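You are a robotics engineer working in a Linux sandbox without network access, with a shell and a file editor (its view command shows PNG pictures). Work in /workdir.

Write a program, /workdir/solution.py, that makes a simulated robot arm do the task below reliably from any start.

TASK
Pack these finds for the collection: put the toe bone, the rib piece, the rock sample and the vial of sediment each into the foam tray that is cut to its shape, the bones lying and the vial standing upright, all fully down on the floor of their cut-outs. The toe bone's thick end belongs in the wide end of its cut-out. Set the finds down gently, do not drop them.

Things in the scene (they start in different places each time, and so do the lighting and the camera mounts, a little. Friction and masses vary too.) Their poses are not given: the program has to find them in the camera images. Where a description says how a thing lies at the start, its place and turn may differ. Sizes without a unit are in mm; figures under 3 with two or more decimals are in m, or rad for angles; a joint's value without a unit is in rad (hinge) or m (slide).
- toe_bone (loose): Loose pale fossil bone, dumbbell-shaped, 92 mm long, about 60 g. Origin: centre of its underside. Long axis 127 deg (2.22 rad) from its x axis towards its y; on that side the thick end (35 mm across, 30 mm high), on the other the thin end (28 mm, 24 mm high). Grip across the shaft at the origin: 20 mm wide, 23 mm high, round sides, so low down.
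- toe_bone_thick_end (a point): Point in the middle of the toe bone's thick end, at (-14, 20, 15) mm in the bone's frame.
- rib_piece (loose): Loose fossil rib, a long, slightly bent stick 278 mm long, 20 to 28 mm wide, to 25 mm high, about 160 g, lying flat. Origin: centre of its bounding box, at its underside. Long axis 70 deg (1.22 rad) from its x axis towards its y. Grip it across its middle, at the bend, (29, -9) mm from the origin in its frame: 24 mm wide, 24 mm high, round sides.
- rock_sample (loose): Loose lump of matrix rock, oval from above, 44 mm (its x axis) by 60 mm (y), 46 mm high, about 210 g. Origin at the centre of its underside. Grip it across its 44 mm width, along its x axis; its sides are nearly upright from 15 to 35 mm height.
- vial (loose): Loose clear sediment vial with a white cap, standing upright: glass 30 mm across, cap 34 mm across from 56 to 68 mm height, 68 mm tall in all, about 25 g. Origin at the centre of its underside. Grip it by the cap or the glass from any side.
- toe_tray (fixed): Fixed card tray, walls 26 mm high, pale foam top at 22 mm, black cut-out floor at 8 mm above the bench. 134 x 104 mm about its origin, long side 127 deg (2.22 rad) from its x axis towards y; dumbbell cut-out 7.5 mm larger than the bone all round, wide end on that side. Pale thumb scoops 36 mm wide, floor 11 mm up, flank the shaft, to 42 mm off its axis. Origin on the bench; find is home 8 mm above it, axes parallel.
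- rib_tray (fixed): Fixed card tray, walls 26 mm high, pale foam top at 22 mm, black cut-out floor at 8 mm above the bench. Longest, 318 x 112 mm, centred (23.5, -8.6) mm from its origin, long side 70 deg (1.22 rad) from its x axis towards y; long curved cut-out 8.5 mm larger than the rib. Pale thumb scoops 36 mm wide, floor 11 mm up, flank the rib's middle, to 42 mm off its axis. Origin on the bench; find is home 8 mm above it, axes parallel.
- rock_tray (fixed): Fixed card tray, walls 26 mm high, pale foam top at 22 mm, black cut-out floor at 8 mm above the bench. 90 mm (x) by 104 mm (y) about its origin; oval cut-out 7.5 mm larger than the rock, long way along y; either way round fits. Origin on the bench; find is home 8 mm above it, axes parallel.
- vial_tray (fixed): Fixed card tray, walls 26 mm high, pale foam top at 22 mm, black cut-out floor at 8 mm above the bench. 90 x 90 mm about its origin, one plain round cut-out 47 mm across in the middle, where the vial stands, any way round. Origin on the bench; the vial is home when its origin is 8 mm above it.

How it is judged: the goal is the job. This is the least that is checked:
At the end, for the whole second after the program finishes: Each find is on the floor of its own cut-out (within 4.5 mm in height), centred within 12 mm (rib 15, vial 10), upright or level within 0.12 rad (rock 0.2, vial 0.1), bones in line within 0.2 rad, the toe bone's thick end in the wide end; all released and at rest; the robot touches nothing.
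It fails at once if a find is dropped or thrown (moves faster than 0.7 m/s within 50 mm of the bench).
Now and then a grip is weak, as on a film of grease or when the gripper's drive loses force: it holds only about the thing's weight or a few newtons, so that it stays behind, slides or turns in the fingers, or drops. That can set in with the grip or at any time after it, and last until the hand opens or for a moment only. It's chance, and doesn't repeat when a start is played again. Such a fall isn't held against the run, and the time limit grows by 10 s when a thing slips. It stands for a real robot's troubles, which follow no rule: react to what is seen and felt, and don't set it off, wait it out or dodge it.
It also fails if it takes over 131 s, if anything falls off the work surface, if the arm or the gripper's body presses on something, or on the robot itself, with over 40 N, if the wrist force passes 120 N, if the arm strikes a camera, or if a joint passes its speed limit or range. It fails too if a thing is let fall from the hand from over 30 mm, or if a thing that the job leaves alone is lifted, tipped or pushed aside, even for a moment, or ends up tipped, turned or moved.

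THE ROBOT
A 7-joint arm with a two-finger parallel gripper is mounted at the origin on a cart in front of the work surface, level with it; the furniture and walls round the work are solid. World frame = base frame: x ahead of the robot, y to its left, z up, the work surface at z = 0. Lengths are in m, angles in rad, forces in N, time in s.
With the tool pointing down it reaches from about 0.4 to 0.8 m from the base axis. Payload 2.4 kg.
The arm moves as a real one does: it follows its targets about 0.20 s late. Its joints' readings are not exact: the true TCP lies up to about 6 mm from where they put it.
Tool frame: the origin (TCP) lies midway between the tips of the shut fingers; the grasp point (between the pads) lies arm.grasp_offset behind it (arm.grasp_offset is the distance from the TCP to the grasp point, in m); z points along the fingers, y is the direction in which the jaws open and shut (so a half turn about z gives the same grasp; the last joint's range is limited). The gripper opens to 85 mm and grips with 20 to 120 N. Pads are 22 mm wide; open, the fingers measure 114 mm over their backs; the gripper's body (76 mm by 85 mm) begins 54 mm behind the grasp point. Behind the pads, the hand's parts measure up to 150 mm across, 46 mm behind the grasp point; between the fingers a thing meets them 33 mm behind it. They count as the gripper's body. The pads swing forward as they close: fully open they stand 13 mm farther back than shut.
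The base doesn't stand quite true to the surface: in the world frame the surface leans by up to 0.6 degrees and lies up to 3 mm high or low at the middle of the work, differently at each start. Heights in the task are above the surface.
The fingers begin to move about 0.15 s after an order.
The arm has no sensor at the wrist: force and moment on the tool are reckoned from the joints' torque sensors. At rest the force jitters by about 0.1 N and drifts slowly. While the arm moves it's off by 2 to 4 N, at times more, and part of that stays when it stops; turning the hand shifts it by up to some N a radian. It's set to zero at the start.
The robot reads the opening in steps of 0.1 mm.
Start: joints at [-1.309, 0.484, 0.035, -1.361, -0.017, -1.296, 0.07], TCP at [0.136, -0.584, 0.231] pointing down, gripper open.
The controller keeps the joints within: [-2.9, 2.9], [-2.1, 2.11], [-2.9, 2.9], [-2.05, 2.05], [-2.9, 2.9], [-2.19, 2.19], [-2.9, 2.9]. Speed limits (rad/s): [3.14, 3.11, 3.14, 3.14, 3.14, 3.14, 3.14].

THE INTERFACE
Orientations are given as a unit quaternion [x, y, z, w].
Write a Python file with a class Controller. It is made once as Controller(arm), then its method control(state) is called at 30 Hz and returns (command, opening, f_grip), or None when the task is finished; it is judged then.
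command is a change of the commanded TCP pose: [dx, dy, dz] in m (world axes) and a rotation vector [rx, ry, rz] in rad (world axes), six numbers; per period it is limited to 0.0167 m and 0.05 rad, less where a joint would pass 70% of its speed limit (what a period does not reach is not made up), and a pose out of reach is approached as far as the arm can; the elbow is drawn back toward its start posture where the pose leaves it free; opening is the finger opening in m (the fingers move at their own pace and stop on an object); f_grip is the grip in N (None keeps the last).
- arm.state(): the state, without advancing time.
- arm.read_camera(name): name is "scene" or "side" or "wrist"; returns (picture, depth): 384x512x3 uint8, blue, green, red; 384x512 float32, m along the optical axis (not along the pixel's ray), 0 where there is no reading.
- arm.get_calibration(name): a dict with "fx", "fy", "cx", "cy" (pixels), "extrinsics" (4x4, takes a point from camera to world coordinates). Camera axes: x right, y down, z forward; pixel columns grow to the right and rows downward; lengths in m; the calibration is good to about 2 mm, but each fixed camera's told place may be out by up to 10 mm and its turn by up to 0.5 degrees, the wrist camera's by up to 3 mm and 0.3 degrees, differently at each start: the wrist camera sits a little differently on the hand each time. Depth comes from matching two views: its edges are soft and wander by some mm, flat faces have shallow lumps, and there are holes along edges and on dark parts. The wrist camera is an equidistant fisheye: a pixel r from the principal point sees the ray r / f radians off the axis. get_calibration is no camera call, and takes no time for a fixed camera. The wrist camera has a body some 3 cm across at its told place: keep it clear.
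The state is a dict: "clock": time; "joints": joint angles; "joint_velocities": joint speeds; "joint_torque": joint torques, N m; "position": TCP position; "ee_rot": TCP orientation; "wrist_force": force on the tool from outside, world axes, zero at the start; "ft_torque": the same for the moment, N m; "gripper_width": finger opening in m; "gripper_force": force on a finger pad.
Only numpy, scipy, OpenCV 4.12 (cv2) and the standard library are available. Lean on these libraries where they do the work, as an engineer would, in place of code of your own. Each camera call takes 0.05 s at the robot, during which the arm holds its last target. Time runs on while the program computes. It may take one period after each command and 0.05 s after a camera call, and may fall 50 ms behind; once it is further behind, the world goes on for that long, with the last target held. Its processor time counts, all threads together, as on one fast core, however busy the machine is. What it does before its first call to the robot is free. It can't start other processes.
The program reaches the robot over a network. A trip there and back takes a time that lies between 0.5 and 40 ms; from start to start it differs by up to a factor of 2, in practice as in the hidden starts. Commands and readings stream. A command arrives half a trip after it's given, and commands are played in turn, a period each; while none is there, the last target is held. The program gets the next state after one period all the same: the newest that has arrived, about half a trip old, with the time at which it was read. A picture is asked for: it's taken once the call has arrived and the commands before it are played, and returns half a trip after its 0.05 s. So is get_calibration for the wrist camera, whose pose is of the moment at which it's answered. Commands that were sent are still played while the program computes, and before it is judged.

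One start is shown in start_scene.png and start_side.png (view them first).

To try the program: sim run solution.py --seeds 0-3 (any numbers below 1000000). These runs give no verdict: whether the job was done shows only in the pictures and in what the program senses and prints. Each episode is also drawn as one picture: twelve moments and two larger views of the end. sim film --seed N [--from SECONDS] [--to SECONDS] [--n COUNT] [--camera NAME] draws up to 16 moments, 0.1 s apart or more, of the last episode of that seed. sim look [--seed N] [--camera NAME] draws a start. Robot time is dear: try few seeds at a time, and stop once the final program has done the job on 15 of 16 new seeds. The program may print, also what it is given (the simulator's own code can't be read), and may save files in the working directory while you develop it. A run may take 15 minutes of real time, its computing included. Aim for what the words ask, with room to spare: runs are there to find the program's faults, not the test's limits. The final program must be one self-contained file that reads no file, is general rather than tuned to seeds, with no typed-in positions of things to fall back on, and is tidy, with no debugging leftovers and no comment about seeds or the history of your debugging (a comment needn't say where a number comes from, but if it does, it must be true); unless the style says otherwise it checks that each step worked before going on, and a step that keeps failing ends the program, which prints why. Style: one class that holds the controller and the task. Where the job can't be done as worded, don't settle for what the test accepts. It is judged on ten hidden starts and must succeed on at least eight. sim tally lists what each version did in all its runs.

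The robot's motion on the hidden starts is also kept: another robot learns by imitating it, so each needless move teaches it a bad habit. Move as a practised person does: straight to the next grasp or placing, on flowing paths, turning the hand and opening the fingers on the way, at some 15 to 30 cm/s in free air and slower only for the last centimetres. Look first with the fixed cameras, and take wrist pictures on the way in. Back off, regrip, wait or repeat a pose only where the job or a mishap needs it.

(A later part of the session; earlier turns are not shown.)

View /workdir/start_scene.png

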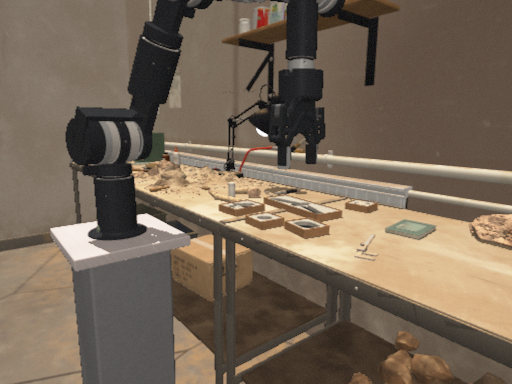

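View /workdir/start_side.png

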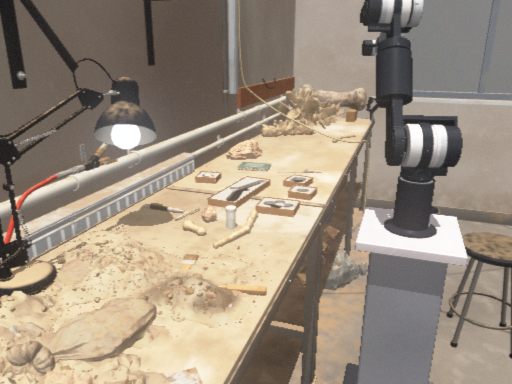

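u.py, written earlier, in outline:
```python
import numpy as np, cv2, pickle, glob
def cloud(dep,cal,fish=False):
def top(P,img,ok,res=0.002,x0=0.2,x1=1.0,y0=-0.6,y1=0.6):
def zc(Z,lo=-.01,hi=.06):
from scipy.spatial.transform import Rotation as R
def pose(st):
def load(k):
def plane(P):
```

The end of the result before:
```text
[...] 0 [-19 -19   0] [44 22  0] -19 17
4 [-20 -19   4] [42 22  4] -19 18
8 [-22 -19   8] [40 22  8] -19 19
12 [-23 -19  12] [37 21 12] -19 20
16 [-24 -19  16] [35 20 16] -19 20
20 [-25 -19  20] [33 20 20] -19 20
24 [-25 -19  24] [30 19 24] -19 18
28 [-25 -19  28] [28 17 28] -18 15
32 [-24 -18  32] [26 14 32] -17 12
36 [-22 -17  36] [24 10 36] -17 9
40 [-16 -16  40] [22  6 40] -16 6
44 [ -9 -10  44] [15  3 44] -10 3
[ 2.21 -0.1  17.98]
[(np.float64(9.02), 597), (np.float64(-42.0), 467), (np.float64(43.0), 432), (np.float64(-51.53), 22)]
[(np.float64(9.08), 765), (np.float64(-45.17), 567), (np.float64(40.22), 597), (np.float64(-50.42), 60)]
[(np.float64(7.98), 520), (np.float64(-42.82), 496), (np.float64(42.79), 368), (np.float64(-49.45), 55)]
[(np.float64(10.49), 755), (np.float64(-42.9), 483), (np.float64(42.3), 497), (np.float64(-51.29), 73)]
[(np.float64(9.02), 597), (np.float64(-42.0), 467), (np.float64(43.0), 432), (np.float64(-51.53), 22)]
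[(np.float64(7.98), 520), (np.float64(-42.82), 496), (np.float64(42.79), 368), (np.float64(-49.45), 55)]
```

```bash
cd /workdir; cat > solution.py <<'E'
"""Packs the toe bone, the rib, the rock and the vial into their foam trays.

The fixed cameras say roughly where the finds are. Wrist pictures, taken on the move, are
matched against shape models to give the finds' and trays' poses, the pose of a find in the
fingers, and whether it ended up seated. A find that slips is looked for and picked up again.

Poses are 4x4 matrices in the world frame. A "stance" is the hand's pose as six numbers: x, y,
z, yaw, and a tilt (rotation vector) about world x and y. A find's frame has x along it, y
across the grip, and its origin on its underside where the middle of its tray will be.
"""
from collections import Counter, deque
from types import SimpleNamespace

import cv2
import numpy as np
from scipy import ndimage
from scipy.optimize import least_squares
from scipy.spatial import cKDTree
from scipy.spatial.transform import Rotation, Slerp

MM = 1e-3
PERIOD = 1 / 30

# Sizes in mm. Bodies and cut-out outlines were measured in wrist depth pictures: a bone is a
# chain of balls (x, y, z, radius), the rock is bounded by facets (normal, offset).
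ROCK_HALF_CUT = [(37.4, 2), (35, 19), (32, 25.6), (26, 28.4), (-4, 29.4), (-21, 26.8), (-29, 21),
                 (-35, 10)]
FINDS = {
    "vial": dict(
        size=(34, 34, 68), tips=(0, 0, 44), width=34, force=30, ways_round=24, tray=(90, 90),
        cut=[(23.5 * np.cos(a), 23.5 * np.sin(a)) for a in np.arange(0, 2 * np.pi, 0.2)]),
    "rock": dict(
        size=(60, 44, 46), tips=(0, 0, 15.5), width=43, force=60, ways_round=2, tray=(104, 90),
        cut=ROCK_HALF_CUT + [(-x, -y) for x, y in ROCK_HALF_CUT],
        facets=[(.14, -.22, .96, 45.1), (.12, .25, .96, 44.5), (-.17, -.25, .95, 43.7),
                (-.57, -.16, .81, 42.9), (-.52, .36, .78, 39.0), (-.54, -.38, .75, 39.9),
                (-.10, .69, .71, 34.8), (.29, .74, .60, 29.2), (.17, .79, .58, 26.9),
                (-.88, .38, .30, 30.1), (.04, -.99, .16, 22.5), (.81, -.58, .11, 23.5),
                (-.98, -.17, .06, 26.4), (.01, -1.0, .02, 19.5), (-.15, .97, -.22, 15.7),
                (-.94, -.12, -.31, 16.9), (.95, 0, -.31, 23.2)]),
    "toe bone": dict(
        size=(92, 35, 30), tips=(-1, 0, 6.5), width=21, force=50, ways_round=1, tray=(134, 104),
        scoop=(0, 0),
        cut=[(-54.4, -1), (-51.6, 10), (-44, 19), (-33, 22.6), (-20, 19.6), (19.6, 23), (35, 21),
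             (48, 11), (51.4, 2), (49.6, -11), (42, -22), (31, -27.2), (18, -27.2), (-19.6, -20),
             (-37, -20), (-51, -10.6)],
        balls=[(25.8, -2.3, 12.1, 18.0), (8.5, -0.4, 10.1, 12.5), (-17.8, 0.3, 12.4, 8.7),
               (-31.8, 0.8, 9.6, 14.5)]),
    "rib": dict(
        size=(278, 56, 25), tips=(1.5, -5.3, 6.5), width=25, force=80, ways_round=1,
        tray=(318, 112), scoop=(1.5, -5.3),
        cut=[(-147.6, 32), (-145, 39.5), (-138, 44.4), (-130, 45.4), (-100, 37), (-50, 26.4),
             (-22, 17.6), (25, 20.4), (80, 35.4), (122, 44.4), (136, 42.6), (144.4, 37),
             (146.4, 28), (141.6, 9.6), (130, 2), (60, -11.4), (20, -20.6), (-17, -22.4),
             (-100, 3.4), (-138, 13.6), (-146.4, 20.6)],
        balls=[(126.6, 23.3, 11.7, 11.8), (68.0, 11.3, 12.7, 9.7), (15.9, -2.6, 11.5, 9.4),
               (-2.2, -5.8, 11.8, 12.6), (-16.6, -3.4, 10.6, 9.5), (-51.5, 6.4, 11.0, 9.3),
               (-132.4, 29.4, 8.2, 6.8)]),
}
FLOOR, FOAM, WALL = 0.008, 0.022, 0.026     # a tray's levels above the bench
EDGE_LEVEL = 0.015                          # the height at which tray outlines are traced

CRUISE_SPEED, CLIMB_SPEED, TURN_SPEED = 0.27, 0.20, 1.3
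MAX_STEP, MAX_TURN = 0.016, 0.049           # per period
LAG = 0.2                                   # of the arm behind its targets
EXPOSURE = 0.052                            # a picture's age when it arrives
HEADROOM = 0.018                            # kept between what moves and what stands
TOUCH_FORCE, BUMP_FORCE = 6.0, 22.0
REACH = (0.38, 0.80)
SHOULDER_HEIGHT, HAND_LENGTH = 0.268, 0.314
MAX_TRIES = 5                               # per find

CELL, MAP_CORNER, MAP_SHAPE = 0.003, np.array([0.0, -0.9]), (340, 600)


class Controller:
    """Runs the task as a generator that yields once per control period."""

    def __init__(self, arm):
        cv2.setNumThreads(1)
        self.shapes = {name: self.make_shape(spec) for name, spec in FINDS.items()}
        self.arm = arm
        self.state = None
        self.history = deque(maxlen=30)     # recent states
        self.force_bias = np.zeros(3)
        self.cameras = {}
        self.mount = None                   # the wrist camera in the tool frame
        self.bench = np.zeros(3)            # z = a x + b y + c
        self.relief = np.full(MAP_SHAPE, np.nan, np.float32)    # heights above the bench
        self.overhead = None                # what hangs over the bench, as a k-d tree
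        self.finds, self.trays, self.packed = {}, {}, set()
        self.first_seen = {}                # where each find lay before it was touched
        self.jobs = deque()                 # picture work, done in slices while the arm moves
        self.stance = self.sent = None      # the stance wanted and the pose commanded
        self.velocity = np.zeros(6)         # of the stance, per period
        self.path = np.zeros((0, 6))
        self.lean, self.limit_met = 0.0, False
        self.opening, self.force = 0.085, 40.0
        self.script = self.run()

    def control(self, state):
        self.note(state)
        try:
            next(self.script)
        except StopIteration:
            return None
        return self.command(), self.opening, self.force

    # ------------------------------------------------------------------ the task

    def run(self):
        self.first_look()
        tries = Counter()
        while len(self.packed) < len(FINDS):
            name = self.next_find()
            tries[name] += 1
            if tries[name] > MAX_TRIES:
                print(f"Giving up: the {name} is not in its tray after {MAX_TRIES} tries.")
                return
            try:
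                if name not in self.finds:
                    yield from self.search(lambda: name in self.finds, name)
                grasp = yield from self.pick(name)
                yield from self.place(name, grasp)
            except RuntimeError as trouble:
                print(f"{self.state['clock']:.1f} s, {name}: {trouble}")
                yield from self.take_stock(name)
            except LookupError as missing:
                print(f"Giving up: {missing}")
                return
        yield from self.move_by(0.07)
        print("All four finds are seated in their trays.")

    def next_find(self):
        """The vial first, as it is easily knocked over; then whichever is nearest."""
        def rank(name):
            if name not in self.finds:
                return 2, 0.0
            return name != "vial", np.linalg.norm(self.finds[name].pose[:2, 3] - self.stance[:2])
        return min((name for name in FINDS if name not in self.packed), key=rank)

    def pick(self, name):
        """Goes to a find, looking on the way, and grips it. Returns the grasp."""
        shape = self.shapes[name]
        grasp = self.choose_grasp(name)
        surveying = len(self.trays) < len(FINDS)
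        self.travel(grasp.stance, self.hand_points(grasp.opening), cruise=0.10,
                    radius=0.52 if surveying else 0.44)
        clear_of_tray = min(self.stance[2] + 0.035, self.path[:, 2].max() - 0.005)
        yield from self.advance(lambda: self.stance[2] > clear_of_tray)
        if not surveying:
            self.opening = grasp.opening
        while surveying and self.distance_left() > 0.22:
            mark = self.distance_left() - 0.15
            yield from self.advance(lambda: self.distance_left() < max(mark, 0.2))
            self.jobs.append(self.survey((yield from self.look())))

        yield from self.advance(lambda: self.distance_left() < 0.1)
        self.jobs.append(self.survey((yield from self.look())))
        yield from self.advance(lambda: not self.jobs, wait=True)
        if name not in self.trays:
            yield from self.search(lambda: name in self.trays, f"tray for the {name}")
        if name not in self.finds:
            raise RuntimeError("it is not where it seemed to be")
        grasp = self.choose_grasp(name, grasp)
        self.opening = grasp.opening
        self.steer(grasp.stance, self.hand_points(grasp.opening))

        yield from self.advance(lambda: self.height_left() < 0.05 and self.distance_left() < 0.02)
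        if not self.track(name, (yield from self.look())):
            raise RuntimeError("it could not be made out from close by")
        find = self.finds[name]
        self.first_seen.setdefault(name, find.pose)
        self.steer(self.stance_of(find.pose @ grasp.hold, grasp.stance[3]),
                   self.hand_points(grasp.opening))
        if (yield from self.land(2 * TOUCH_FORCE)) > 0.005:
            raise RuntimeError("the fingers met something on the way down")

        self.opening, self.force = 0.0, shape.force
        yield from self.await_fingers()
        grasp.width = self.state["gripper_width"]
        if abs(grasp.width - grasp.span) > 0.010:
            raise RuntimeError(f"the fingers closed to {grasp.width / MM:.0f} mm")
        grasp.in_hand = np.linalg.inv(self.tool_pose()) @ find.pose
        grasp.in_hand[1, 3] = np.linalg.inv(grasp.hold)[1, 3]
        self.erase(name)
        return grasp

    def place(self, name, grasp):
        """Carries a gripped find to its tray, sets it down and checks how it sits."""
        shape = self.shapes[name]
        picked_at = self.stance.copy()
        body = np.vstack([self.hand_points(grasp.width),
                          self.apply(grasp.in_hand, shape.skin[::4])])
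        self.travel(self.release_stance(name, grasp), body, cruise=picked_at[2] + 0.05)
        yield from self.advance(lambda: self.state["position"][2] > picked_at[2] + 0.025, grasp)
        if not self.check_hold(name, grasp, (yield from self.look(holding=True))):
            self.travel(picked_at, body)
            yield from self.land(TOUCH_FORCE, grasp)
            raise RuntimeError("it slipped in the fingers and was put back")

        yield from self.advance(
            lambda: self.height_left() < 0.05 and self.distance_left() < 0.015, grasp)
        for retries_left in (1, 0):
            view = yield from self.look(holding=True)
            self.check_hold(name, grasp, view)
            if grasp.direct:
                pose, share = self.fit_tray(name, view, self.trays[name])
                if share > 0.7:
                    self.trays[name] = pose
            self.steer(self.release_stance(name, grasp), body)
            if (yield from self.land(TOUCH_FORCE, grasp)) < 0.005 or not retries_left:
                break
            yield from self.move_by(0.025, grasp)

        yield from self.let_go()
        self.finds[name] = SimpleNamespace(pose=self.tool_pose() @ grasp.in_hand, flat=False,
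                                           rough=False)
        if not grasp.direct:
            raise RuntimeError("it was set down on the bench for a better grip")
        if not (self.track(name, (yield from self.look())) and self.is_seated(name)):
            raise RuntimeError("it does not sit properly in its cut-out")
        self.packed.add(name)

    def let_go(self):
        self.opening = min(0.085, max(self.opening, self.state["gripper_width"] + 0.015))
        yield from self.await_fingers()

    def take_stock(self, name):
        """After a mishap: lets go, rises, and sees where everything is now."""
        self.halt()
        if self.opening < self.state["gripper_width"] - 0.012:
            yield from self.let_go()
        yield from self.move_by(max(0.0, 0.07 - self.stance[2]) + 0.03, until_left=0.01)
        self.opening = 0.085
        yield from self.move_by(max(0.0, 0.17 - self.stance[2]))
        if name in self.finds:
            self.erase(name)
        self.jobs.append(self.survey((yield from self.look(holding=True)), tumbled=True))
        yield from self.advance(lambda: not self.jobs, wait=True, guard=False)

    def search(self, found, what):
        """Looks over the reachable bench, from near to far, until found() holds."""
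        here = np.arctan2(self.stance[1], self.stance[0])
        for bearing in sorted(np.linspace(-0.7, 0.7, 5), key=lambda b: abs(b - here)):
            goal = np.array([0.52 * np.cos(bearing), 0.52 * np.sin(bearing), 0.24, bearing, 0, 0])
            self.opening = 0.085
            self.travel(goal, self.hand_points(self.opening))
            yield from self.advance()
            view = yield from self.look(holding=True)
            self.jobs.append(self.survey(view, tumbled=bool(self.first_seen)))
            yield from self.advance(lambda: not self.jobs, wait=True)
            if found():
                return
        raise LookupError(f"the {what} is nowhere to be seen.")

    def is_seated(self, name):
        """Whether a find is level, centred, in line and down on its cut-out's floor."""
        if name not in self.trays:
            return False
        shape = self.shapes[name]
        relative = np.linalg.inv(self.trays[name]) @ self.finds[name].pose
        offset = self.apply(relative, shape.centre) - shape.centre
        in_line = shape.ways_round > 1 or abs(np.arctan2(relative[1, 0], relative[0, 0])) < 0.15
        level = relative[2, 2] > np.cos(0.16 if name == "rock" else 0.09)
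        return in_line and level and np.hypot(*offset[:2]) < 0.009 and abs(offset[2]) < 0.0035

    # ------------------------------------------------------------------ grasps

    def holds(self, name):
        """Ways to hold a find: (tool pose in its frame, jaw span, whether it suits the tray)."""
        shape, upright = self.shapes[name], self.finds[name].pose[2, 2] > 0.95
        turns = np.linspace(0, 2 * np.pi, max(2, shape.ways_round), endpoint=False)
        pitches = [0.0] if upright or shape.ways_round == 1 else [0.0, -0.4, 0.4, -0.8, 0.8]
        sites = [(shape.tips, turn, shape.width, True) for turn in turns]
        if name == "rock":
            sites += [(shape.tips, turn + np.pi / 2, shape.size[0], False) for turn in turns]
        if name == "rib":
            for a, b in ((1, 2), (4, 5)):
                along = shape.balls[a] - shape.balls[b]
                tips = np.append((shape.balls[a, :2] + shape.balls[b, :2]) / 2, shape.tips[2])
                sites += [(tips, turn + np.arctan2(along[1], along[0]), 0.021, False)
                          for turn in turns]
        for tips, turn, span, direct in sites:
            for pitch in pitches:
                pivot = 0.016 if name == "vial" and upright else 0.009
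                hold = (self.pose_of([*tips, turn, 0, 0]) @ self.rigid([0, pitch, 0], [0, 0, -pivot])
                        @ self.rigid(shift=[0, 0, pivot - 0.004 * abs(pitch)]))
                yield hold, span, direct

    def choose_grasp(self, name, earlier=None):
        """Picks the hold, and the way round in the tray, that is clear and needs least turning."""
        shape, find = self.shapes[name], self.finds[name]
        ground = self.obstacles(0.003, without=name)
        spins = np.linspace(0, 2 * np.pi, shape.ways_round, endpoint=False)
        homes = {True: [(self.trays[name], a) for a in spins if name in self.trays] if
                 name in self.trays else [],
                 False: [(self.first_seen.get(name, find.pose), a) for a in spins]}
        options = []
        for hold, span, direct in self.holds(name):
            pose = find.pose @ hold
            if pose[2, 2] > -0.55:
                continue
            openings = [min(0.085, span + extra) for extra in (0.024, 0.012)]
            clashes = [self.clash(pose, width, ground) for width in openings]
            for stance in self.stances_for(pose):
                cost = (min(clashes) + self.strain(stance) + 0.6 * abs(stance[3] - self.stance[3])
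                        + (0 if direct else 12))
                if earlier is not None:
                    cost += min(1.0, 2 * abs(stance[3] - earlier.stance[3]))
                options.append(SimpleNamespace(
                    cost=cost, stance=stance, hold=hold, span=span, direct=direct, spin=0.0,
                    opening=openings[int(np.argmin(clashes))], release_yaw=stance[3]))
        best = None
        for option in sorted(options, key=lambda o: o.cost):
            if best is not None and option.cost >= best.cost - 0.15:
                break
            endings = []
            for home, spin in homes[option.direct]:
                pose = home @ self.rigid([0, 0, spin]) @ option.hold
                clash = self.clash(pose, option.span + 0.015, ground - 0.015)
                endings += [(clash + self.strain(end) + abs(end[3] - option.stance[3]), spin, end[3])
                            for end in self.stances_for(pose)]
            if endings:
                extra, option.spin, option.release_yaw = min(endings)
                option.cost += extra
            if best is None or option.cost < best.cost:
                best = option
        if best is None:
            raise LookupError(f"the {name} lies so that it cannot be gripped and turned upright.")
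        return best

    def stances_for(self, pose):
        """The stances for a tool pose: two where the last joint can get there either way round."""
        stance = self.stance_of(pose, np.arctan2(pose[1, 3], pose[0, 3]))
        twist = self.twist(stance)
        if abs(twist) < 2.8:
            return [stance]
        return [stance, stance + [0, 0, 0, np.sign(twist) * 2 * np.pi, 0, 0]]

    @staticmethod
    def twist(stance):
        """What a stance asks of the last joint; past its range the elbow has to swing."""
        return np.arctan2(stance[1], stance[0]) - stance[3] + 0.09

    def strain(self, stance):
        """A cost for stances that twist, tilt, fold or stretch the arm far."""
        twist = self.twist(stance)
        span = self.wrist_span(self.pose_of(stance))
        return (15 * max(0, twist - 2.8) + 30 * max(0, -twist - 2.7) + 3 * stance[4:] @ stance[4:]
                + 150 * max(0, 0.42 - span, span - 0.80))

    def clash(self, pose, opening, ground):
        """A cost for how far the hand at a pose would run into things below or overhead."""
        points = self.apply(pose, self.hand_points(opening))
        depth = np.max(ground[self.cells(points)] - self.height(points, self.bench))
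        upper = self.apply(pose, np.array([self.mount[:3, 3], [0, 0, -HAND_LENGTH]]))
        room = self.overhead.query(np.vstack([upper, upper + [0, 0, 0.08]]))[0].min()
        return 2000 * max(0, depth) + 100 * max(0, 0.06 - room)

    @staticmethod
    def hand_points(opening):
        """Points on the hand's leading faces, in the tool frame."""
        half, back = opening / MM / 2, 13 * (opening / 0.085) ** 2.8
        rows = [(11, half, -back), (11, half + 7, -back), (11, half + 15, -back - 22),
                (18, half + 24, -back - 44), (18, min(75, half + 46), -65),
                (38, 0, -73), (38, 22, -73), (38, 43, -73)]
        points = [(i * x, j * y, z) for x, y, z in rows for i in (-1, 0, 1) for j in (-1, 1)]
        points += [(x, y, -122) for x in (55, 85) for y in (-16, 16)]
        return np.array(points) * MM

    def release_stance(self, name, grasp):
        """Where the hand must be for the find, as it sits in the fingers, to be home."""
        home = self.trays[name] if grasp.direct else self.first_seen[name]
        home = home @ self.rigid([0, 0, grasp.spin])
        planned, exact = home @ grasp.hold, home @ np.linalg.inv(grasp.in_hand)
        # A find that has swung far in the fingers is levelled by the floor, not by the hand.
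        swing = Rotation.from_matrix(planned[:3, :3].T @ exact[:3, :3]).as_rotvec()[1]
        exact = exact @ self.rigid([0, np.clip(swing, -0.3, 0.3) - swing, 0])
        return self.stance_of(exact, grasp.release_yaw)

    # ------------------------------------------------------------------ motion

    def note(self, state):
        self.state = state
        if not self.history or state["clock"] > self.history[-1]["clock"]:
            self.history.append(state)
        self.force_bias += 0.04 * (state["wrist_force"] - self.force_bias)
        joints = np.abs(state["joints"])
        self.limit_met |= bool(joints[3] > 2.047 or joints[6] > 2.89 or joints[3] < 0.3)

    def command(self):
        """The step from the commanded pose to the wanted stance."""
        pose = self.pose_of(self.stance)
        # Near the base the elbow cannot fold far enough, so the wrist leans outward a little.
        shortest = 0.446 + 0.083 * np.sin(self.state["joints"][2])
        needed = np.clip((shortest - self.wrist_span(pose)) / HAND_LENGTH, 0, 0.3)
        self.lean += 0.3 * (needed - self.lean)
        outward = pose[:2, 3] / np.hypot(*pose[:2, 3])
        lean = Rotation.from_rotvec(self.lean * np.array([-outward[1], outward[0], 0]))
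        step = pose[:3, 3] - self.sent[:3, 3]
        turn = (lean * Rotation.from_matrix(pose[:3, :3] @ self.sent[:3, :3].T)).as_rotvec()
        step /= max(1, np.linalg.norm(step) / MAX_STEP)
        turn /= max(1, np.linalg.norm(turn) / MAX_TURN)
        self.sent[:3, 3] += step
        self.sent[:3, :3] = Rotation.from_rotvec(turn).as_matrix() @ self.sent[:3, :3]
        return np.concatenate([step, turn])

    @staticmethod
    def wrist_span(pose):
        """The distance from shoulder to wrist at a tool pose."""
        return np.linalg.norm(pose[:3, 3] - HAND_LENGTH * pose[:3, 2] - [0, 0, SHOULDER_HEIGHT])

    @staticmethod
    def ease(speeds, ramp):
        """Progress from 0 to 1, per period, for a speed profile smoothed over `ramp` seconds."""
        progress = np.cumsum(np.convolve(speeds, np.hanning(int(ramp / PERIOD) + 3)[1:-1]))
        return progress / progress[-1]

    def glide(self, seconds, ramp):
        """Progress at an even pace with soft ends."""
        return self.ease(np.ones(int(seconds / PERIOD) + 1), min(ramp, 0.2 + seconds))

    def sink(self, drop):
        """Progress of a descent that slows down over its last centimetres."""
        speeds = [0.015]
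        while sum(speeds) * PERIOD < drop:
            speeds.append(min(CLIMB_SPEED, 0.015 + 4 * sum(speeds) * PERIOD))
        return self.ease(speeds[::-1], 0.25)

    def travel(self, goal, body, cruise=0.0, radius=0.44):
        """Plans one flowing move, up, across and down, that keeps the body points clear."""
        start, change = self.stance, goal - self.stance
        length = np.hypot(*change[:2])
        along = self.glide(max(length / CRUISE_SPEED, np.linalg.norm(change[3:]) / TURN_SPEED), 0.5)
        across = start + np.outer(along, change)

        # Bow outward where the straight line passes too near the base.
        arch = 4 * along * (1 - along)
        radii = np.hypot(across[:, 0], across[:, 1])
        wanted = np.minimum(radius, radii[0] + along * (radii[-1] - radii[0]))
        bow = max(0.0, np.max((wanted - radii) / np.maximum(arch, 0.5)))
        across[:, :2] *= (1 + bow * arch / radii)[:, None]

        # The lowest TCP height that is safe at each point of the way.
        turned = np.einsum("nij,mj->nmi", self.attitude(across).as_matrix(), body)
        swept = turned + across[:, None, :3]
        lowest = across[:, 2] + HEADROOM + np.max(
            self.obstacles(0.012)[self.cells(swept)] - self.height(swept, self.bench), axis=1)
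        gone = np.abs(swept - swept[0])[..., :2].max(axis=(1, 2)) > 0.003
        to_go = np.abs(swept - swept[-1])[..., :2].max(axis=(1, 2)) > 0.003
        top = max(start[2], goal[2], cruise, np.max(lowest[gone & to_go], initial=-1) + 0.002)
        rise = (top - start[2]) * self.glide((top - start[2]) / CLIMB_SPEED, 0.35)
        fall = (top - goal[2]) * self.sink(top - goal[2])

        def sample(values, ticks):
            return np.interp(ticks, np.arange(len(values)), values, left=0)

        ticks, lowest = np.arange(len(along)), np.where(gone & to_go, lowest, -1)
        delay = next(d for d in range(len(rise) + 1)
                     if np.all(start[2] + sample(rise, ticks + d) >= lowest))
        early = max(len(along) - 4 - np.searchsorted(fall, fall[-1] - 0.04), len(rise) - 5 - delay)
        down = next(d for d in range(early, max(early, len(along)) + 1)
                    if np.all(top - sample(fall, ticks - d) >= lowest)) + delay
        ticks = np.arange(max(delay + len(along), down + len(fall), len(rise)))
        path = np.vstack([start, across])[np.clip(ticks - delay + 1, 0, len(along))]
        path[:, 2] = start[2] + sample(rise, ticks) - sample(fall, ticks - down)
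        self.set_path(path)

    def set_path(self, path):
        """Starts on a new path, letting the present velocity die away smoothly."""
        ticks = np.arange(1, len(path) + 1)
        fade = ticks * np.clip(1 - ticks / min(len(path), 14), 0, 1) ** 2
        self.path = path + np.outer(fade, self.velocity)

    def steer(self, goal, body):
        """Bends the rest of the path to a corrected goal, or plans anew if that is too far off."""
        change = goal - self.goal()
        moved = np.abs(self.apply(self.pose_of(goal), body)
                       - self.apply(self.pose_of(self.goal()), body)).max()
        ticks = int(np.sum(self.path[:, 2] > goal[2] + 0.018))
        if ticks < 3 or moved > min(0.025, 0.002 * ticks):
            self.travel(goal, body)
        else:
            blend = np.sin(np.pi / 2 * np.minimum(1, np.arange(1, len(self.path) + 1) / ticks)) ** 2
            self.path = self.path + np.outer(blend, change)

    def goal(self):
        return self.path[-1] if len(self.path) else self.stance

    def distance_left(self):
        """How far the hand still has to go sideways, turning included."""
        change = self.goal() - self.stance
        return np.hypot(*change[:2]) + 0.08 * np.linalg.norm(change[3:])

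    def height_left(self):
        return self.stance[2] - self.goal()[2]

    def step(self, count=1):
        before = self.stance
        if len(self.path):
            self.stance = self.path[:count][-1]
            self.path = self.path[count:]
        self.velocity = (self.stance - before) / count

    def advance(self, until=lambda: False, grasp=None, wait=False, guard=True):
        """Follows the path until a condition holds or, unless told to wait, until it ends."""
        while not until() and (wait or len(self.path)):
            if grasp is not None and self.state["gripper_width"] < 0.5 * grasp.width:
                raise RuntimeError("it slipped out of the fingers")
            if guard and np.linalg.norm(self.push()) > BUMP_FORCE:
                self.halt(at_once=True)
                if grasp is not None:
                    yield from self.feel_down(0.08, grasp)
                raise RuntimeError("the hand ran into something")
            if self.jobs and next(self.jobs[0], "done") == "done":
                self.jobs.popleft()
            self.step()
            yield

    def move_by(self, height, grasp=None, until_left=0.0):
        """Moves straight up."""
        rise = height * self.glide(height / CLIMB_SPEED, 0.35)
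        self.set_path(self.stance + np.outer(rise, [0, 0, 1, 0, 0, 0]))
        yield from self.advance(lambda: -self.height_left() < until_left - 1e-6, grasp, guard=False)

    def land(self, force, grasp=None):
        """Finishes a descent, stopping at a touch. Returns how far above its goal it ended."""
        goal = self.goal()
        yield from self.advance(lambda: self.height_left() < 0.025 and self.distance_left() < 0.002
                                or self.push()[2] > force, grasp)
        if self.limit_met and self.push()[2] < force:
            # Motion is lost at a joint limit, so read afresh where the arm has been sent.
            yield from self.pause(2 * LAG)
            self.sent, self.limit_met = self.tool_pose(), False
            yield from self.pause(LAG)
        yield from self.advance(lambda: self.push()[2] > force, grasp)
        if self.push()[2] > force:
            self.halt(at_once=True)
        return self.stance[2] - goal[2]

    def feel_down(self, depth, grasp):
        """Lowers the hand slowly until it touches something."""
        drop = depth * self.glide(depth / 0.03, 0.2)
        self.set_path(self.stance - np.outer(drop, [0, 0, 1, 0, 0, 0]))
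        yield from self.advance(lambda: self.push()[2] > TOUCH_FORCE, grasp, guard=False)

    def halt(self, at_once=False):
        """Drops the path; at once means also taking back what the arm has not done yet."""
        self.path = self.path[:0]
        if at_once:
            here = self.stance_of(self.tool_pose(), self.stance[3])
            self.stance, self.velocity = np.concatenate([here[:4], self.stance[4:]]), np.zeros(6)

    def pause(self, seconds):
        self.velocity = np.zeros(6)
        for _ in range(round(seconds / PERIOD)):
            yield

    def await_fingers(self):
        """Waits until the fingers have reached their opening or stand firm on something."""
        self.velocity = np.zeros(6)
        for tick in range(45):
            yield
            if self.push()[2] > 2 * TOUCH_FORCE:
                self.stance = self.stance + [0, 0, 0.0002, 0, 0, 0]
            widths = [state["gripper_width"] for state in list(self.history)[-3:]]
            if abs(widths[-1] - self.opening) < 0.003 or (tick > 8 and np.ptp(widths) < 0.0003):
                return

    def push(self):
        """The force on the hand, less its slow drift."""
        return self.state["wrist_force"] - self.force_bias

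    # ------------------------------------------------------------------ pictures

    def first_look(self):
        """Calibrates the wrist camera and finds the finds roughly with the fixed cameras."""
        for name in ("side", "scene", "wrist"):
            camera = SimpleNamespace(**self.arm.get_calibration(name), fisheye=name == "wrist")
            rows, columns = np.mgrid[:384, :512]
            x, y = (columns - camera.cx) / camera.fx, (rows - camera.cy) / camera.fy
            angle = np.hypot(x, y) + 1e-9
            scale = np.tan(angle) / angle if camera.fisheye else 1.0
            camera.rays = np.dstack([x * scale, y * scale, np.ones_like(x)]).astype(np.float32)
            camera.stretch = np.linalg.norm(camera.rays, axis=2)
            self.cameras[name] = camera
        self.note(self.arm.state())
        self.mount = np.linalg.inv(self.tool_pose()) @ self.cameras["wrist"].extrinsics
        self.calibrate_mount(self.arm.read_camera("wrist")[1])

        high = [np.full((1, 3), 9.0)]
        for name in ("side", "scene"):
            camera = self.cameras[name]
            view = self.make_view(camera, self.arm.read_camera(name)[1], camera.extrinsics)
            high.append(view.solid[(view.solid[:, 2] > 0.15) & (view.solid[:, 0] > 0.5)
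                                   & (view.solid[:, 0] < 0.9)][::5])
            if len(self.finds) < len(FINDS):
                deque(self.survey(view), maxlen=0)
        self.overhead = cKDTree(np.vstack(high))
        self.note(self.arm.state())
        self.sent = self.tool_pose()
        self.stance = self.stances_for(self.sent)[0]

    def calibrate_mount(self, depth):
        """Shifts the wrist camera's told place so that the open pads appear where they are."""
        points = cv2.transform(self.cameras["wrist"].rays * depth[..., None], self.mount[:3]) / MM
        normals = np.cross(cv2.Sobel(points, -1, 0, 1), cv2.Sobel(points, -1, 1, 0))
        x, y, z = np.moveaxis(points, 2, 0)
        on_pad = (ndimage.minimum_filter(depth, 3) > 0) & (abs(x) < 17) & (abs(abs(y) - 45) < 10)
        on_pad &= (z > -57) & (z < -15)
        points, normals = points[on_pad], normals[on_pad]
        normals /= np.linalg.norm(normals, axis=1, keepdims=True)
        half = self.state["gripper_width"] / MM / 2
        back = -13.2 - 2 * self.arm.grasp_offset / MM
        for axis, faces in enumerate(([(1, 11)], [(1, -half), (-1, half)], [(-1, back)])):
            errors = np.concatenate([points[side * normals[:, axis] > 0.85, axis] - place
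                                     for side, place in faces])
            errors = errors[abs(errors) < 5]
            if len(errors) > 12:
                self.mount[axis, 3] -= np.median(errors) * MM

    def look(self, holding=False):
        """Takes a wrist picture. The target is held meanwhile, so it is sent a little ahead."""
        if len(self.path) and self.distance_left() > 0.03:
            self.step(2)
            yield
        depth = self.arm.read_camera("wrist")[1]
        self.note(self.arm.state())
        tool = self.tool_pose(self.state["clock"] - EXPOSURE)
        view = self.make_view(self.cameras["wrist"], depth, tool @ self.mount, tool)
        self.bench = view.bench
        if not holding:
            self.record(view)
        self.step(2 if self.distance_left() > 0.03 else 1)
        yield
        return view

    def make_view(self, camera, depth, pose, tool=None):
        """Turns a depth picture into world points and heights above the bench."""
        depth = np.where(depth > 0, depth, cv2.medianBlur(depth, 5))
        ranges = depth * camera.stretch
        points = cv2.transform(camera.rays * depth[..., None], pose[:3])
        # Soft depth edges leave points in mid-air; they show as very steep slopes.
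        slope = cv2.magnitude(cv2.Sobel(ranges, -1, 1, 0), cv2.Sobel(ranges, -1, 0, 1))
        smooth = slope * camera.fx / 8 < (2.2 if camera.fisheye else 5.5) * ranges
        smooth = cv2.erode(smooth.view(np.uint8), cv2.getStructuringElement(cv2.MORPH_CROSS, (3, 3)))
        solid = points.reshape(-1, 3).compress(smooth.ravel(), axis=0)
        bench = self.bench
        if tool is not None:
            x, y, z = self.apply(np.linalg.inv(tool), solid).T
            finger = (abs(x) < 0.014) & (abs(y) > self.state["gripper_width"] / 2 - 0.0015)
            finger &= (abs(y) < self.state["gripper_width"] / 2 + 0.02) & (z < 0.001)
            solid = solid.compress(~(finger | (z < -0.036) & (abs(x) < 0.045) & (abs(y) < 0.08)), 0)
        if tool is None or tool[2, 3] > 0.035:
            bench = self.fit_bench(solid[::17], tool)
        return SimpleNamespace(
            camera=camera, pose=pose, tool=tool, ranges=ranges, points=points, bench=bench,
            solid=solid, heights=self.height(solid, bench), edges=None,
            tolerance=0.003 if camera.fisheye else 0.008)

    def fit_bench(self, points, tool):
        """The plane of the bench: near the hand, or for a fixed camera within the arm's reach."""
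        middle, span = ([0.5, 0.0], 0.42) if tool is None else (tool[:2, 3], 0.35)
        points = points[(abs(points[:, 2]) < (0.04 if tool is None else 0.016))
                        & (np.linalg.norm(points[:, :2] - middle, axis=1) < span)]
        if len(points) < 150:
            return self.bench
        plane = self.bench + [0, 0, np.percentile(self.height(points, self.bench), 30)]
        design = np.column_stack([points[:, :2], np.ones(len(points))])
        for band in (12, 8, 5, 4, 3) if tool is None else (5, 3.5, 2.5, 1.5, 1.5):
            near = abs(self.height(points, plane)) < band * MM
            plane = np.linalg.lstsq(design[near], points[near, 2], rcond=None)[0]
        return plane

    def record(self, view):
        """Enters a view in the relief map."""
        near = np.abs(view.solid[:, :2] - view.pose[:2, 3]).max(axis=1) < 0.36
        near &= (view.heights < 0.12) & (view.heights > -0.01)
        tops = np.full(self.relief.size, -1, np.float32)
        cells = np.ravel_multi_index(self.cells(view.solid.compress(near, axis=0)), MAP_SHAPE)
        np.maximum.at(tops, cells, view.heights[near].astype(np.float32))
        np.copyto(self.relief, tops.reshape(MAP_SHAPE), where=tops.reshape(MAP_SHAPE) > -1)

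    def footprint(self, name):
        """The map cells under a find and just around it."""
        mask = np.zeros(MAP_SHAPE, np.uint8)
        mask[self.cells(self.apply(self.finds[name].pose, self.shapes[name].skin))] = 1
        return cv2.dilate(mask, np.ones((5, 5))) > 0

    def relief_without(self, name):
        """The relief map with a find taken away, leaving the bench or tray under it."""
        relief, cells = self.relief.copy(), np.argwhere(self.footprint(name))
        places = np.column_stack([MAP_CORNER + (cells + 0.5) * CELL, np.zeros(len(cells))])
        relief[tuple(cells.T)] = self.tray_levels(places, 0.0)
        return relief

    def erase(self, name):
        self.relief = self.relief_without(name)
        self.packed.discard(name)
        del self.finds[name]

    def obstacles(self, margin, without=None):
        """Heights of everything on the bench, widened by a margin."""
        relief = np.nan_to_num(self.relief if without is None else self.relief_without(without))
        for name, find in self.finds.items():
            if name != without:
                skin = self.apply(find.pose, self.shapes[name].skin)
                np.maximum.at(relief, self.cells(skin), self.height(skin, self.bench))
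        size = 2 * round(margin / CELL) + 1
        return cv2.dilate(relief, cv2.getStructuringElement(cv2.MORPH_ELLIPSE, (size, size)))

    # ------------------------------------------------------------------ recognition

    def survey(self, view, tumbled=False):
        """Looks in a view for the trays and finds not yet well known. Yields between fits."""
        close = view.camera.fisheye
        if close:
            yield from self.spot_trays(view)
        if tumbled:
            for name, find in list(self.finds.items()):
                if not find.rough and self.agreement(name, view, find.pose, 2)[1] > 0.25:
                    self.erase(name)
        wanted = [name for name in FINDS if name not in self.finds or close and self.finds[name].rough]
        lumps = self.lumps(view, tumbled) if wanted else []
        yield
        for name in wanted:
            found = yield from self.recognise(name, view, lumps, tumbled and name in self.first_seen)
            if found is not None:
                self.finds[name] = found
                if self.is_seated(name):
                    self.packed.add(name)
        if close and all(name in self.finds for name in self.first_seen):
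            self.record(view)

    def lumps(self, view, new_only):
        """Clusters of points that stand on the bench or on a tray, within reach."""
        radii = np.hypot(view.solid[:, 0], view.solid[:, 1])
        raised = (view.heights > (0.008 if view.camera.fisheye else 0.011)) & (view.heights < 0.11)
        raised &= (radii > REACH[0] - 0.08) & (radii < REACH[1] + 0.1)
        points, heights = view.solid[raised], view.heights[raised]
        below = self.tray_levels(points, 0.004)
        if new_only:
            below = np.maximum(below, self.obstacles(0.003)[self.cells(points)])
        points = points[heights > below + 0.004]
        mask = np.zeros(MAP_SHAPE, np.uint8)
        mask[self.cells(points)] = 1
        labels = cv2.connectedComponents(cv2.dilate(mask, np.ones((3, 3))))[1][self.cells(points)]
        return [points[labels == label] for label in np.flatnonzero(np.bincount(labels) > 40)]

    def recognise(self, name, view, lumps, tumbled):
        """The best match of a find's model among the lumps, if any is good. Yields between fits."""
        shape, best, best_score = self.shapes[name], None, 1.2
        for lump in lumps:
            length = max(cv2.minAreaRect(np.float32(lump[:, :2]))[1])
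            top = np.percentile(self.height(lump, view.bench), 98)
            if not 0.5 * shape.size[0] < length < shape.size.max() + 0.03:
                continue
            points = self.thin(lump, 200)
            modes = [True] * bool(abs(top - shape.size[2]) < 1.3 * view.tolerance) + [False] * tumbled
            for flat in modes:
                for start in self.first_guesses(name, view, points, flat):
                    pose = self.fit_find(name, points, start, flat, view.tolerance)
                    gaps = self.gaps(name, pose, points) / view.tolerance
                    seen, contradicted = self.agreement(name, view, pose)
                    score = 2 * np.mean(np.exp(-2 * gaps ** 2)) - 3 * contradicted + 0.06 * flat
                    if seen > 0.5 and score > best_score:
                        best_score = score
                        best = SimpleNamespace(pose=pose, flat=flat, rough=not view.camera.fisheye)
                    yield
        return best

    def first_guesses(self, name, view, points, flat):
        """The few most promising poses from which to fit a model to a lump."""
        shape, guesses = self.shapes[name], []
        middle = points.mean(axis=0)
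        towards = (view.pose[:3, 3] - middle) / np.linalg.norm(view.pose[:3, 3] - middle)
        for turn in shape.flat_turns if flat else shape.tumbled_turns:
            weights = np.maximum(0, shape.normals @ (towards @ turn) - 0.3)
            pose = np.eye(4)
            pose[:3, :3], pose[:3, 3] = turn, middle - turn @ (weights @ shape.skin) / weights.sum()
            pose = self.on_bench(pose, view.bench) if flat else pose
            guesses.append((np.abs(self.gaps(name, pose, points[::3])).mean(), pose))
        guesses.sort(key=lambda guess: guess[0])
        return [pose for _, pose in guesses[:4 if flat else 12]]

    def fit_find(self, name, points, pose, flat, tolerance, stiffness=0.02):
        """Moves a model onto points: sliding on the bench if flat, otherwise freely."""
        shape = self.shapes[name]
        local = self.apply(np.linalg.inv(pose), points) - shape.centre
        # Neither the vial's turn nor the toe bone's roll shows in its shape.
        hidden = {"vial": 5, "toe bone": 3}.get(name)
        free = [axis for axis in ((0, 1, 5) if flat else range(6)) if axis != hidden]
        units = np.eye(6)[free] * [MM, MM, MM, 0.02, 0.02, 0.02]

        def residuals(x):
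            motion = x @ units
            moved = (local - motion[:3]) @ cv2.Rodrigues(motion[3:])[0] + shape.centre
            return np.concatenate([shape.distance(moved) * 2 / tolerance, stiffness * x])

        motion = least_squares(residuals, np.zeros(len(free)), loss="soft_l1", x_scale=5.0,
                               max_nfev=15, ftol=1e-3).x @ units
        return (pose @ self.rigid(motion[3:], shape.centre + motion[:3])
                @ self.rigid(shift=-shape.centre))

    def agreement(self, name, view, pose, slack=1):
        """The shares of a model's facing side that the camera sees, and sees straight through."""
        shape, camera = self.shapes[name], view.camera
        relative = np.linalg.inv(view.pose) @ pose
        skin = self.apply(relative, shape.skin)
        ranges = np.linalg.norm(skin, axis=1)
        facing = np.sum(shape.normals @ relative[:3, :3].T * skin, axis=1) < -0.6 * ranges
        skin, ranges = skin[facing], ranges[facing]
        off_axis = np.hypot(skin[:, 0], skin[:, 1]) + 1e-9
        scale = np.arctan2(off_axis, skin[:, 2]) / off_axis if camera.fisheye else 1 / skin[:, 2]
        pixels = [camera.cy + camera.fy * scale * skin[:, 1],
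                  camera.cx + camera.fx * scale * skin[:, 0]]
        beyond = ndimage.map_coordinates(view.ranges, pixels, order=0) - ranges
        limit, count = 1.5 * slack * view.tolerance, max(1, len(skin))
        return np.sum(abs(beyond) < limit) / count, np.sum(beyond > limit) / count

    def refit(self, name, view, pose, flat, stiffness):
        """Fits a find that is known to be near a pose. Returns None if it is not there."""
        shape = self.shapes[name]
        local = self.apply(np.linalg.inv(pose), view.solid[::2]) - shape.centre
        near = np.all(abs(local) < shape.size / 2 + 0.02, axis=1) & (view.heights[::2] > 0.007)
        points, heights = view.solid[::2][near], view.heights[::2][near]
        points = self.thin(points[heights > self.tray_levels(points, 0.003) + 0.004], 600)
        for reach in (0.010, 0.004):
            chosen = self.thin(points[abs(self.gaps(name, pose, points)) < reach], 300)
            if len(chosen) < 40:
                return None
            pose = self.fit_find(name, chosen, pose, flat, view.tolerance, stiffness)
        seen, contradicted = self.agreement(name, view, pose)
        return pose if seen > 0.25 and contradicted < 0.2 * seen else None

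    def track(self, name, view):
        """Refines a find's pose from a close view. Returns whether it was there."""
        find = self.finds[name]
        start = self.on_bench(find.pose, view.bench) if find.flat else find.pose
        pose = self.refit(name, view, start, find.flat, 0.2)
        if pose is not None:
            find.pose, find.rough = pose, False
        return pose is not None

    def check_hold(self, name, grasp, view):
        """Measures how a find sits in the fingers. Returns whether it has stayed put."""
        shape = self.shapes[name]
        for swing in (0.0, 0.25, -0.25, 0.5, -0.5):
            start = view.tool @ self.rigid([0, swing, 0]) @ grasp.in_hand
            pose = self.refit(name, view, start, False, 0.5)
            if pose is not None:
                before, grasp.in_hand = grasp.in_hand, np.linalg.inv(view.tool) @ pose
                slide = self.apply(grasp.in_hand, shape.tips) - self.apply(before, shape.tips)
                return slide[2] < 0.005 and grasp.in_hand[:3, 2] @ before[:3, 2] > np.cos(
                    0.12 if name == "rib" else 0.3)
        return False

    def spot_trays(self, view):
        """Finds trays by their cut-outs in the relief map. Yields between fits."""
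        if len(self.trays) == len(FINDS):
            return
        self.record(view)
        sunken = ((self.relief > 0.0068) & (self.relief < 0.016)).view(np.uint8)
        sunken = cv2.morphologyEx(cv2.medianBlur(sunken, 3), cv2.MORPH_OPEN, np.ones((4, 4)))
        count, labels, stats, _ = cv2.connectedComponentsWithStats(sunken)
        for label in range(1, count):
            area = stats[label, cv2.CC_STAT_AREA] * CELL ** 2
            for name, shape in self.shapes.items():
                if name in self.trays or not 0.5 < area / shape.cut_area < 1.15:
                    continue
                places = MAP_CORNER + (np.argwhere(labels == label) + 0.5) * CELL
                matches = []
                for start in self.tray_guesses(name, places.mean(axis=0)):
                    yield
                    pose, share = self.fit_tray(name, view, start)
                    matches.append((share, self.tray_match(name, pose), pose))
                share, match, pose = max(matches, key=lambda m: m[0], default=(0, 0, None))
                if share > 0.85 and match > 0.85:
                    self.trays[name] = pose
                yield

    def tray_guesses(self, name, middle):
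        """The likely poses of a tray whose cut-out has its middle at a place."""
        shape = self.shapes[name]

        def turned(yaw):
            return self.rigid([0, 0, yaw], [*middle, 0]) @ self.rigid(shift=[*-shape.cut_middle, 0])

        match, yaw = max((self.tray_match(name, turned(yaw)), yaw)
                         for yaw in np.linspace(0, 2 * np.pi, 60, endpoint=False))
        if match < 0.6:
            return []
        return [turned(yaw), turned(yaw + np.pi)] if name == "toe bone" else [turned(yaw)]

    def tray_match(self, name, pose):
        """The share of a tray's foam and floor that the relief map has at the right height."""
        probes = self.shapes[name].probes
        return np.mean(abs(self.relief[self.cells(self.apply(pose, probes))] - probes[:, 2]) < 0.006)

    def fit_tray(self, name, view, pose):
        """Fits a tray's outlines to a view's depth edges. Returns its pose and the share that fit."""
        shape, eye = self.shapes[name], view.pose[:3, 3]
        pose = self.on_bench(pose, view.bench, FLOOR)
        low = self.edges(view)
        # An edge that faces away from the camera is really where the ray grazed the top.
        high = low + (eye - low) * ((FOAM + WALL) / 2 - EDGE_LEVEL) / (eye[2] - low[:, 2:])
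        pairs = self.apply(np.linalg.inv(pose), np.stack([low, high], axis=1))

        def misses(x, chosen):
            moved = (chosen - [x[0] * MM, x[1] * MM, 0]) @ self.rigid([0, 0, 0.01 * x[2]])[:3, :3]
            outside, cut = self.tray_distances(shape, moved)
            return np.maximum(outside, -cut).min(axis=1) / MM

        x = np.zeros(3)
        for gate in (9, 4):
            chosen = self.thin(pairs[abs(misses(x, pairs)) < gate], 300)
            if len(chosen) < 100:
                return pose, 0.0
            x = least_squares(misses, x, args=(chosen,), loss="cauchy", f_scale=gate / 4,
                              x_scale=3.0, max_nfev=15, ftol=1e-3).x
        share = np.mean(abs(misses(x, chosen)) < 1.6)
        return pose @ self.rigid([0, 0, 0.01 * x[2]], [x[0] * MM, x[1] * MM, 0]), share

    def edges(self, view):
        """Where a view's surface crosses the edge level, away from anything taller than a tray."""
        if view.edges is None:
            heights = np.where(view.ranges > 0, self.height(view.points, view.bench), np.nan)
            heights[cv2.dilate((heights > WALL + 0.007).view(np.uint8), np.ones((9, 9))) > 0] = np.nan
            over, points, found = heights.ravel() - EDGE_LEVEL, view.points.reshape(-1, 3), []
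            for stride in (1, heights.shape[1]):
                a = np.flatnonzero(over[:-stride] * over[stride:] < 0)
                share = over[a] / (over[a] - over[a + stride])
                found.append(points[a] + share[:, None] * (points[a + stride] - points[a]))
            view.edges = np.vstack(found)
        return view.edges

    def tray_levels(self, points, margin):
        """The height of the known trays under points, their raised parts widened by a margin."""
        levels = np.zeros(len(points))
        for name, pose in self.trays.items():
            shape = self.shapes[name]
            local = self.apply(np.linalg.inv(pose), points)
            inside = np.flatnonzero(np.all(abs(local[:, :2]) < shape.tray / 2 + margin, axis=1))
            outside, cut = self.tray_distances(shape, local[inside])
            levels[inside] = np.select([cut < -margin, outside > -0.003 - margin],
                                       [FLOOR + 0.002, WALL], FOAM)
        return levels

    # ------------------------------------------------------------------ models and geometry

    def make_shape(self, spec):
        """Builds the models of a find and of its tray, in metres."""
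        shape = SimpleNamespace(force=spec["force"], ways_round=spec["ways_round"], **{
            key: np.array(spec[key], float) * MM for key in ("size", "tips", "width", "tray")})
        yaws = np.linspace(0, 2 * np.pi, 36, endpoint=False)
        shape.flat_turns = shape.tumbled_turns = Rotation.from_euler("z", yaws[:, None]).as_matrix()
        if "balls" in spec:
            shape.balls = np.array(spec["balls"]) * MM
            shape.distance = lambda points: self.bone_distance(shape.balls, points)
        elif "facets" in spec:
            facets = np.array(spec["facets"] + [(0, 0, -1, 0)])
            shape.distance = lambda points: np.max(points @ facets[:, :3].T - facets[:, 3] * MM, 1)
            shape.tumbled_turns = np.vstack([shape.flat_turns,
                                             Rotation.random(1500, random_state=0).as_matrix()])
        else:
            shape.distance = self.vial_distance
            shape.flat_turns = shape.flat_turns[:1]
            leans = [(0, 0)] + [(lean, yaw) for lean in (0.4, 0.8, 1.2, 1.6, 2) for yaw in yaws[::2]]
            shape.tumbled_turns = Rotation.from_euler("yz", leans).as_matrix()

        grid = np.random.default_rng(0).uniform(-1, 1, (60000, 3))
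        grid = grid * (shape.size / 2 + [0.004, 0.015, 0.002]) + [0, 0, shape.size[2] / 2]
        skin = grid[abs(shape.distance(grid)) < MM][:600]
        normals = np.column_stack([shape.distance(skin + d) - shape.distance(skin - d)
                                   for d in np.eye(3) * 1e-5])
        shape.normals = normals / np.linalg.norm(normals, axis=1, keepdims=True)
        shape.skin = skin - shape.normals * shape.distance(skin)[:, None]
        shape.centre = (shape.skin.min(axis=0) + shape.skin.max(axis=0)) / 2

        # The signed distance from the cut-out's rim, on a half-millimetre raster.
        raster = np.zeros((400, 800), np.uint8)
        cv2.fillPoly(raster, [np.int32(np.round(np.array(spec["cut"]) * 2 + (400, 200)))], 1)
        if "scoop" in spec:
            ends = np.int32(np.round((np.array([(0, -24), (0, 24)]) + spec["scoop"]) * 2 + (400, 200)))
            cv2.line(raster, ends[0], ends[1], 1, 71)
        shape.rim = ndimage.gaussian_filter(ndimage.distance_transform_edt(1 - raster)
                                            - ndimage.distance_transform_edt(raster), 1) * MM / 2
        shape.cut_area = raster.sum() * (MM / 2) ** 2
        shape.cut_middle = (np.argwhere(raster).mean(axis=0)[::-1] - (400, 200)) * MM / 2
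        probes = np.mgrid[-160:160:6, -60:60:6, 0:1].reshape(3, -1).T * MM
        outside, cut = self.tray_distances(shape, probes)
        probes[:, 2] = np.where(cut < 0, FLOOR + 0.002, FOAM + 0.001)
        shape.probes = probes[(outside < -0.004) & (abs(cut) > 0.004)]
        return shape

    @staticmethod
    def bone_distance(balls, points):
        first, span = balls[:-1], np.diff(balls, axis=0)
        offsets = points[:, None] - first[:, :3]
        along = np.einsum("nki,ki->nk", offsets, span[:, :3]) / np.sum(span[:, :3] ** 2, axis=1)
        along = np.clip(along, 0, 1)
        offsets -= along[..., None] * span[:, :3]
        gaps = np.sqrt(np.einsum("nki,nki->nk", offsets, offsets)) - first[:, 3] - along * span[:, 3]
        return np.maximum(gaps.min(axis=1), -points[:, 2])

    @staticmethod
    def vial_distance(points):
        radius, z = np.hypot(points[:, 0], points[:, 1]), points[:, 2]
        glass = np.maximum(radius - 0.015, abs(z - 0.033) - 0.033)
        return np.minimum(glass, np.maximum(radius - 0.017, abs(z - 0.0625) - 0.0065))

    @staticmethod
    def tray_distances(shape, points):
        """Signed distances, in a tray's frame, from its outer wall and from its cut-out's rim."""
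        x, y = points[..., 0], points[..., 1]
        cut = ndimage.map_coordinates(shape.rim, [y * 2 / MM + 200, x * 2 / MM + 400], order=1,
                                      mode="nearest")
        return np.maximum(abs(x) - shape.tray[0] / 2, abs(y) - shape.tray[1] / 2), cut

    def gaps(self, name, pose, points):
        """Signed distances of world points from a find at a pose."""
        return self.shapes[name].distance(self.apply(np.linalg.inv(pose), points))

    def tool_pose(self, clock=None):
        """The measured tool pose, now or at a recent moment."""
        position, turn = self.state["position"], Rotation.from_quat(self.state["ee_rot"])
        if clock is not None:
            clocks = [state["clock"] for state in self.history]
            position = [np.interp(clock, clocks, [state["position"][axis] for state in self.history])
                        for axis in range(3)]
            turn = Slerp(clocks, Rotation.from_quat([s["ee_rot"] for s in self.history]))(clock)
        return self.rigid(turn.as_rotvec(), position)

    def on_bench(self, pose, bench, height=0.0):
        """A pose with the same place and heading, lying flat at a height above the bench."""
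        x, y = pose[:2, 3]
        return (self.rigid([bench[1], -bench[0], 0], [x, y, bench @ [x, y, 1] + height])
                @ self.rigid([0, 0, np.arctan2(pose[1, 0], pose[0, 0])]))

    @staticmethod
    def attitude(stances):
        stances = np.asarray(stances, float)
        half_yaw, zero = stances[..., 3] / 2, np.zeros(stances.shape[:-1])
        tilt = Rotation.from_rotvec(np.stack([stances[..., 4], stances[..., 5], zero], -1))
        return tilt * Rotation.from_quat(np.stack([np.cos(half_yaw), np.sin(half_yaw), zero, zero], -1))

    def pose_of(self, stance):
        return self.rigid(self.attitude(stance).as_rotvec(), stance[:3])

    @staticmethod
    def stance_of(pose, near_yaw):
        """The stance for a tool pose, its yaw within half a turn of a given one."""
        axis = np.array([pose[1, 2], -pose[0, 2], 0])
        sine = np.linalg.norm(axis) + 1e-12
        tilt = axis / sine * np.arctan2(sine, -pose[2, 2])
        ahead = cv2.Rodrigues(-tilt)[0] @ pose[:3, 0]
        yaw = near_yaw + (np.arctan2(ahead[1], ahead[0]) - near_yaw + np.pi) % (2 * np.pi) - np.pi
        return np.array([*pose[:3, 3], yaw, *tilt[:2]])

    @staticmethod
    def rigid(turn=(0, 0, 0), shift=(0, 0, 0)):
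        pose = np.eye(4)
        pose[:3, :3], pose[:3, 3] = cv2.Rodrigues(np.array(turn, float))[0], shift
        return pose

    @staticmethod
    def apply(pose, points):
        return points @ pose[:3, :3].T + pose[:3, 3]

    @staticmethod
    def height(points, bench):
        a, b, c = map(float, bench)
        return points[..., 2] - a * points[..., 0] - b * points[..., 1] - c

    @staticmethod
    def cells(points):
        return tuple(np.clip(((points[..., axis] - MAP_CORNER[axis]) / CELL).astype(int),
                             0, MAP_SHAPE[axis] - 1) for axis in (0, 1))

    @staticmethod
    def thin(points, count):
        return points[np.linspace(0, len(points) - 1, min(count, len(points))).astype(int)]
E
cat > off.py <<'E'
from u import *
import solution as S, time, sys
from collections import deque
np.set_printoptions(precision=3,suppress=True,linewidth=160)
def show(p): return '(%.0f %.0f %.1f y%.2f t%.2f)'%(*p[:3,3]*1e3,np.arctan2(p[1,0],p[0,0]),np.arccos(min(1,p[2,2])))
class Arm:
    grasp_offset=.0187
    def __init__(s,cal,pics,st): s.cal,s.pics,s.st=cal,pics,st
    def state(s): return s.st
    def get_calibration(s,n): return s.cal[n]
    def read_camera(s,n): return s.pics[n]
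if __name__=='__main__':
  for k in range(4):
    o=load(k); c=S.Controller(Arm(o['cal'],{p['n']:p['pic'] for p in o['pics'][:3]},o['st0'])); c.note(o['st0'])
    t=time.process_time(); c.first_look(); print('seed',k,'first %.2f'%(time.process_time()-t),(c.mount-o['X'])[:3,3]*1e3,{n:show(f.pose) for n,f in c.finds.items()})
    for p in [p for p in o['pics'] if p['tag']=='rest'][:3]:
        c.arm.st=p['st']; c.arm.pics['wrist']=p['pic']; c.history.clear(); c.note(dict(p['st'],clock=p['st']['clock']-1)); t=time.process_time()
        g=c.look(); next(g)
        try: next(g)
        except StopIteration as e: v=e.value
        ts=[time.process_time()-t]; t=time.process_time()
        for _ in c.survey(v): ts.append(time.process_time()-t); t=time.process_time()
        print('  ',np.int32(np.array(ts)*1e3),{n:show(f.pose) for n,f in c.finds.items() if not f.rough},'\n      T',{n:show(f) for n,f in c.trays.items()})
E
OPENBLAS_NUM_THREADS=1 python3 off.py
```

```text
Traceback (most recent call last):
  File "/workdir/off.py", line 15, in <module>
    t=time.process_time(); c.first_look(); print('seed',k,'first %.2f'%(time.process_time()-t),(c.mount-o['X'])[:3,3]*1e3,{n:show(f.pose) for n,f in c.finds.items()})
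                           ~~~~~~~~~~~~^^
  File "/workdir/solution.py", line 599, in first_look
    deque(self.survey(view), maxlen=0)
    ~~~~~^^^^^^^^^^^^^^^^^^^^^^^^^^^^^
  File "/workdir/solution.py", line 728, in survey
    found = yield from self.recognise(name, view, lumps, tumbled and name in self.first_seen)
            ^^^^^^^^^^^^^^^^^^^^^^^^^^^^^^^^^^^^^^^^^^^^^^^^^^^^^^^^^^^^^^^^^^^^^^^^^^^^^^^^^
  File "/workdir/solution.py", line 755, in recognise
    length = max(cv2.minAreaRect(np.float32(lump[:, :2]))[1])
                 ~~~~~~~~~~~~~~~^^^^^^^^^^^^^^^^^^^^^^^^^
cv2.error: OpenCV(4.12.0) /io/opencv/modules/imgproc/src/convhull.cpp:143: error: (-215:Assertion failed) total >= 0 && (depth == CV_32F || depth == CV_32S) in function 'convexHull'
```

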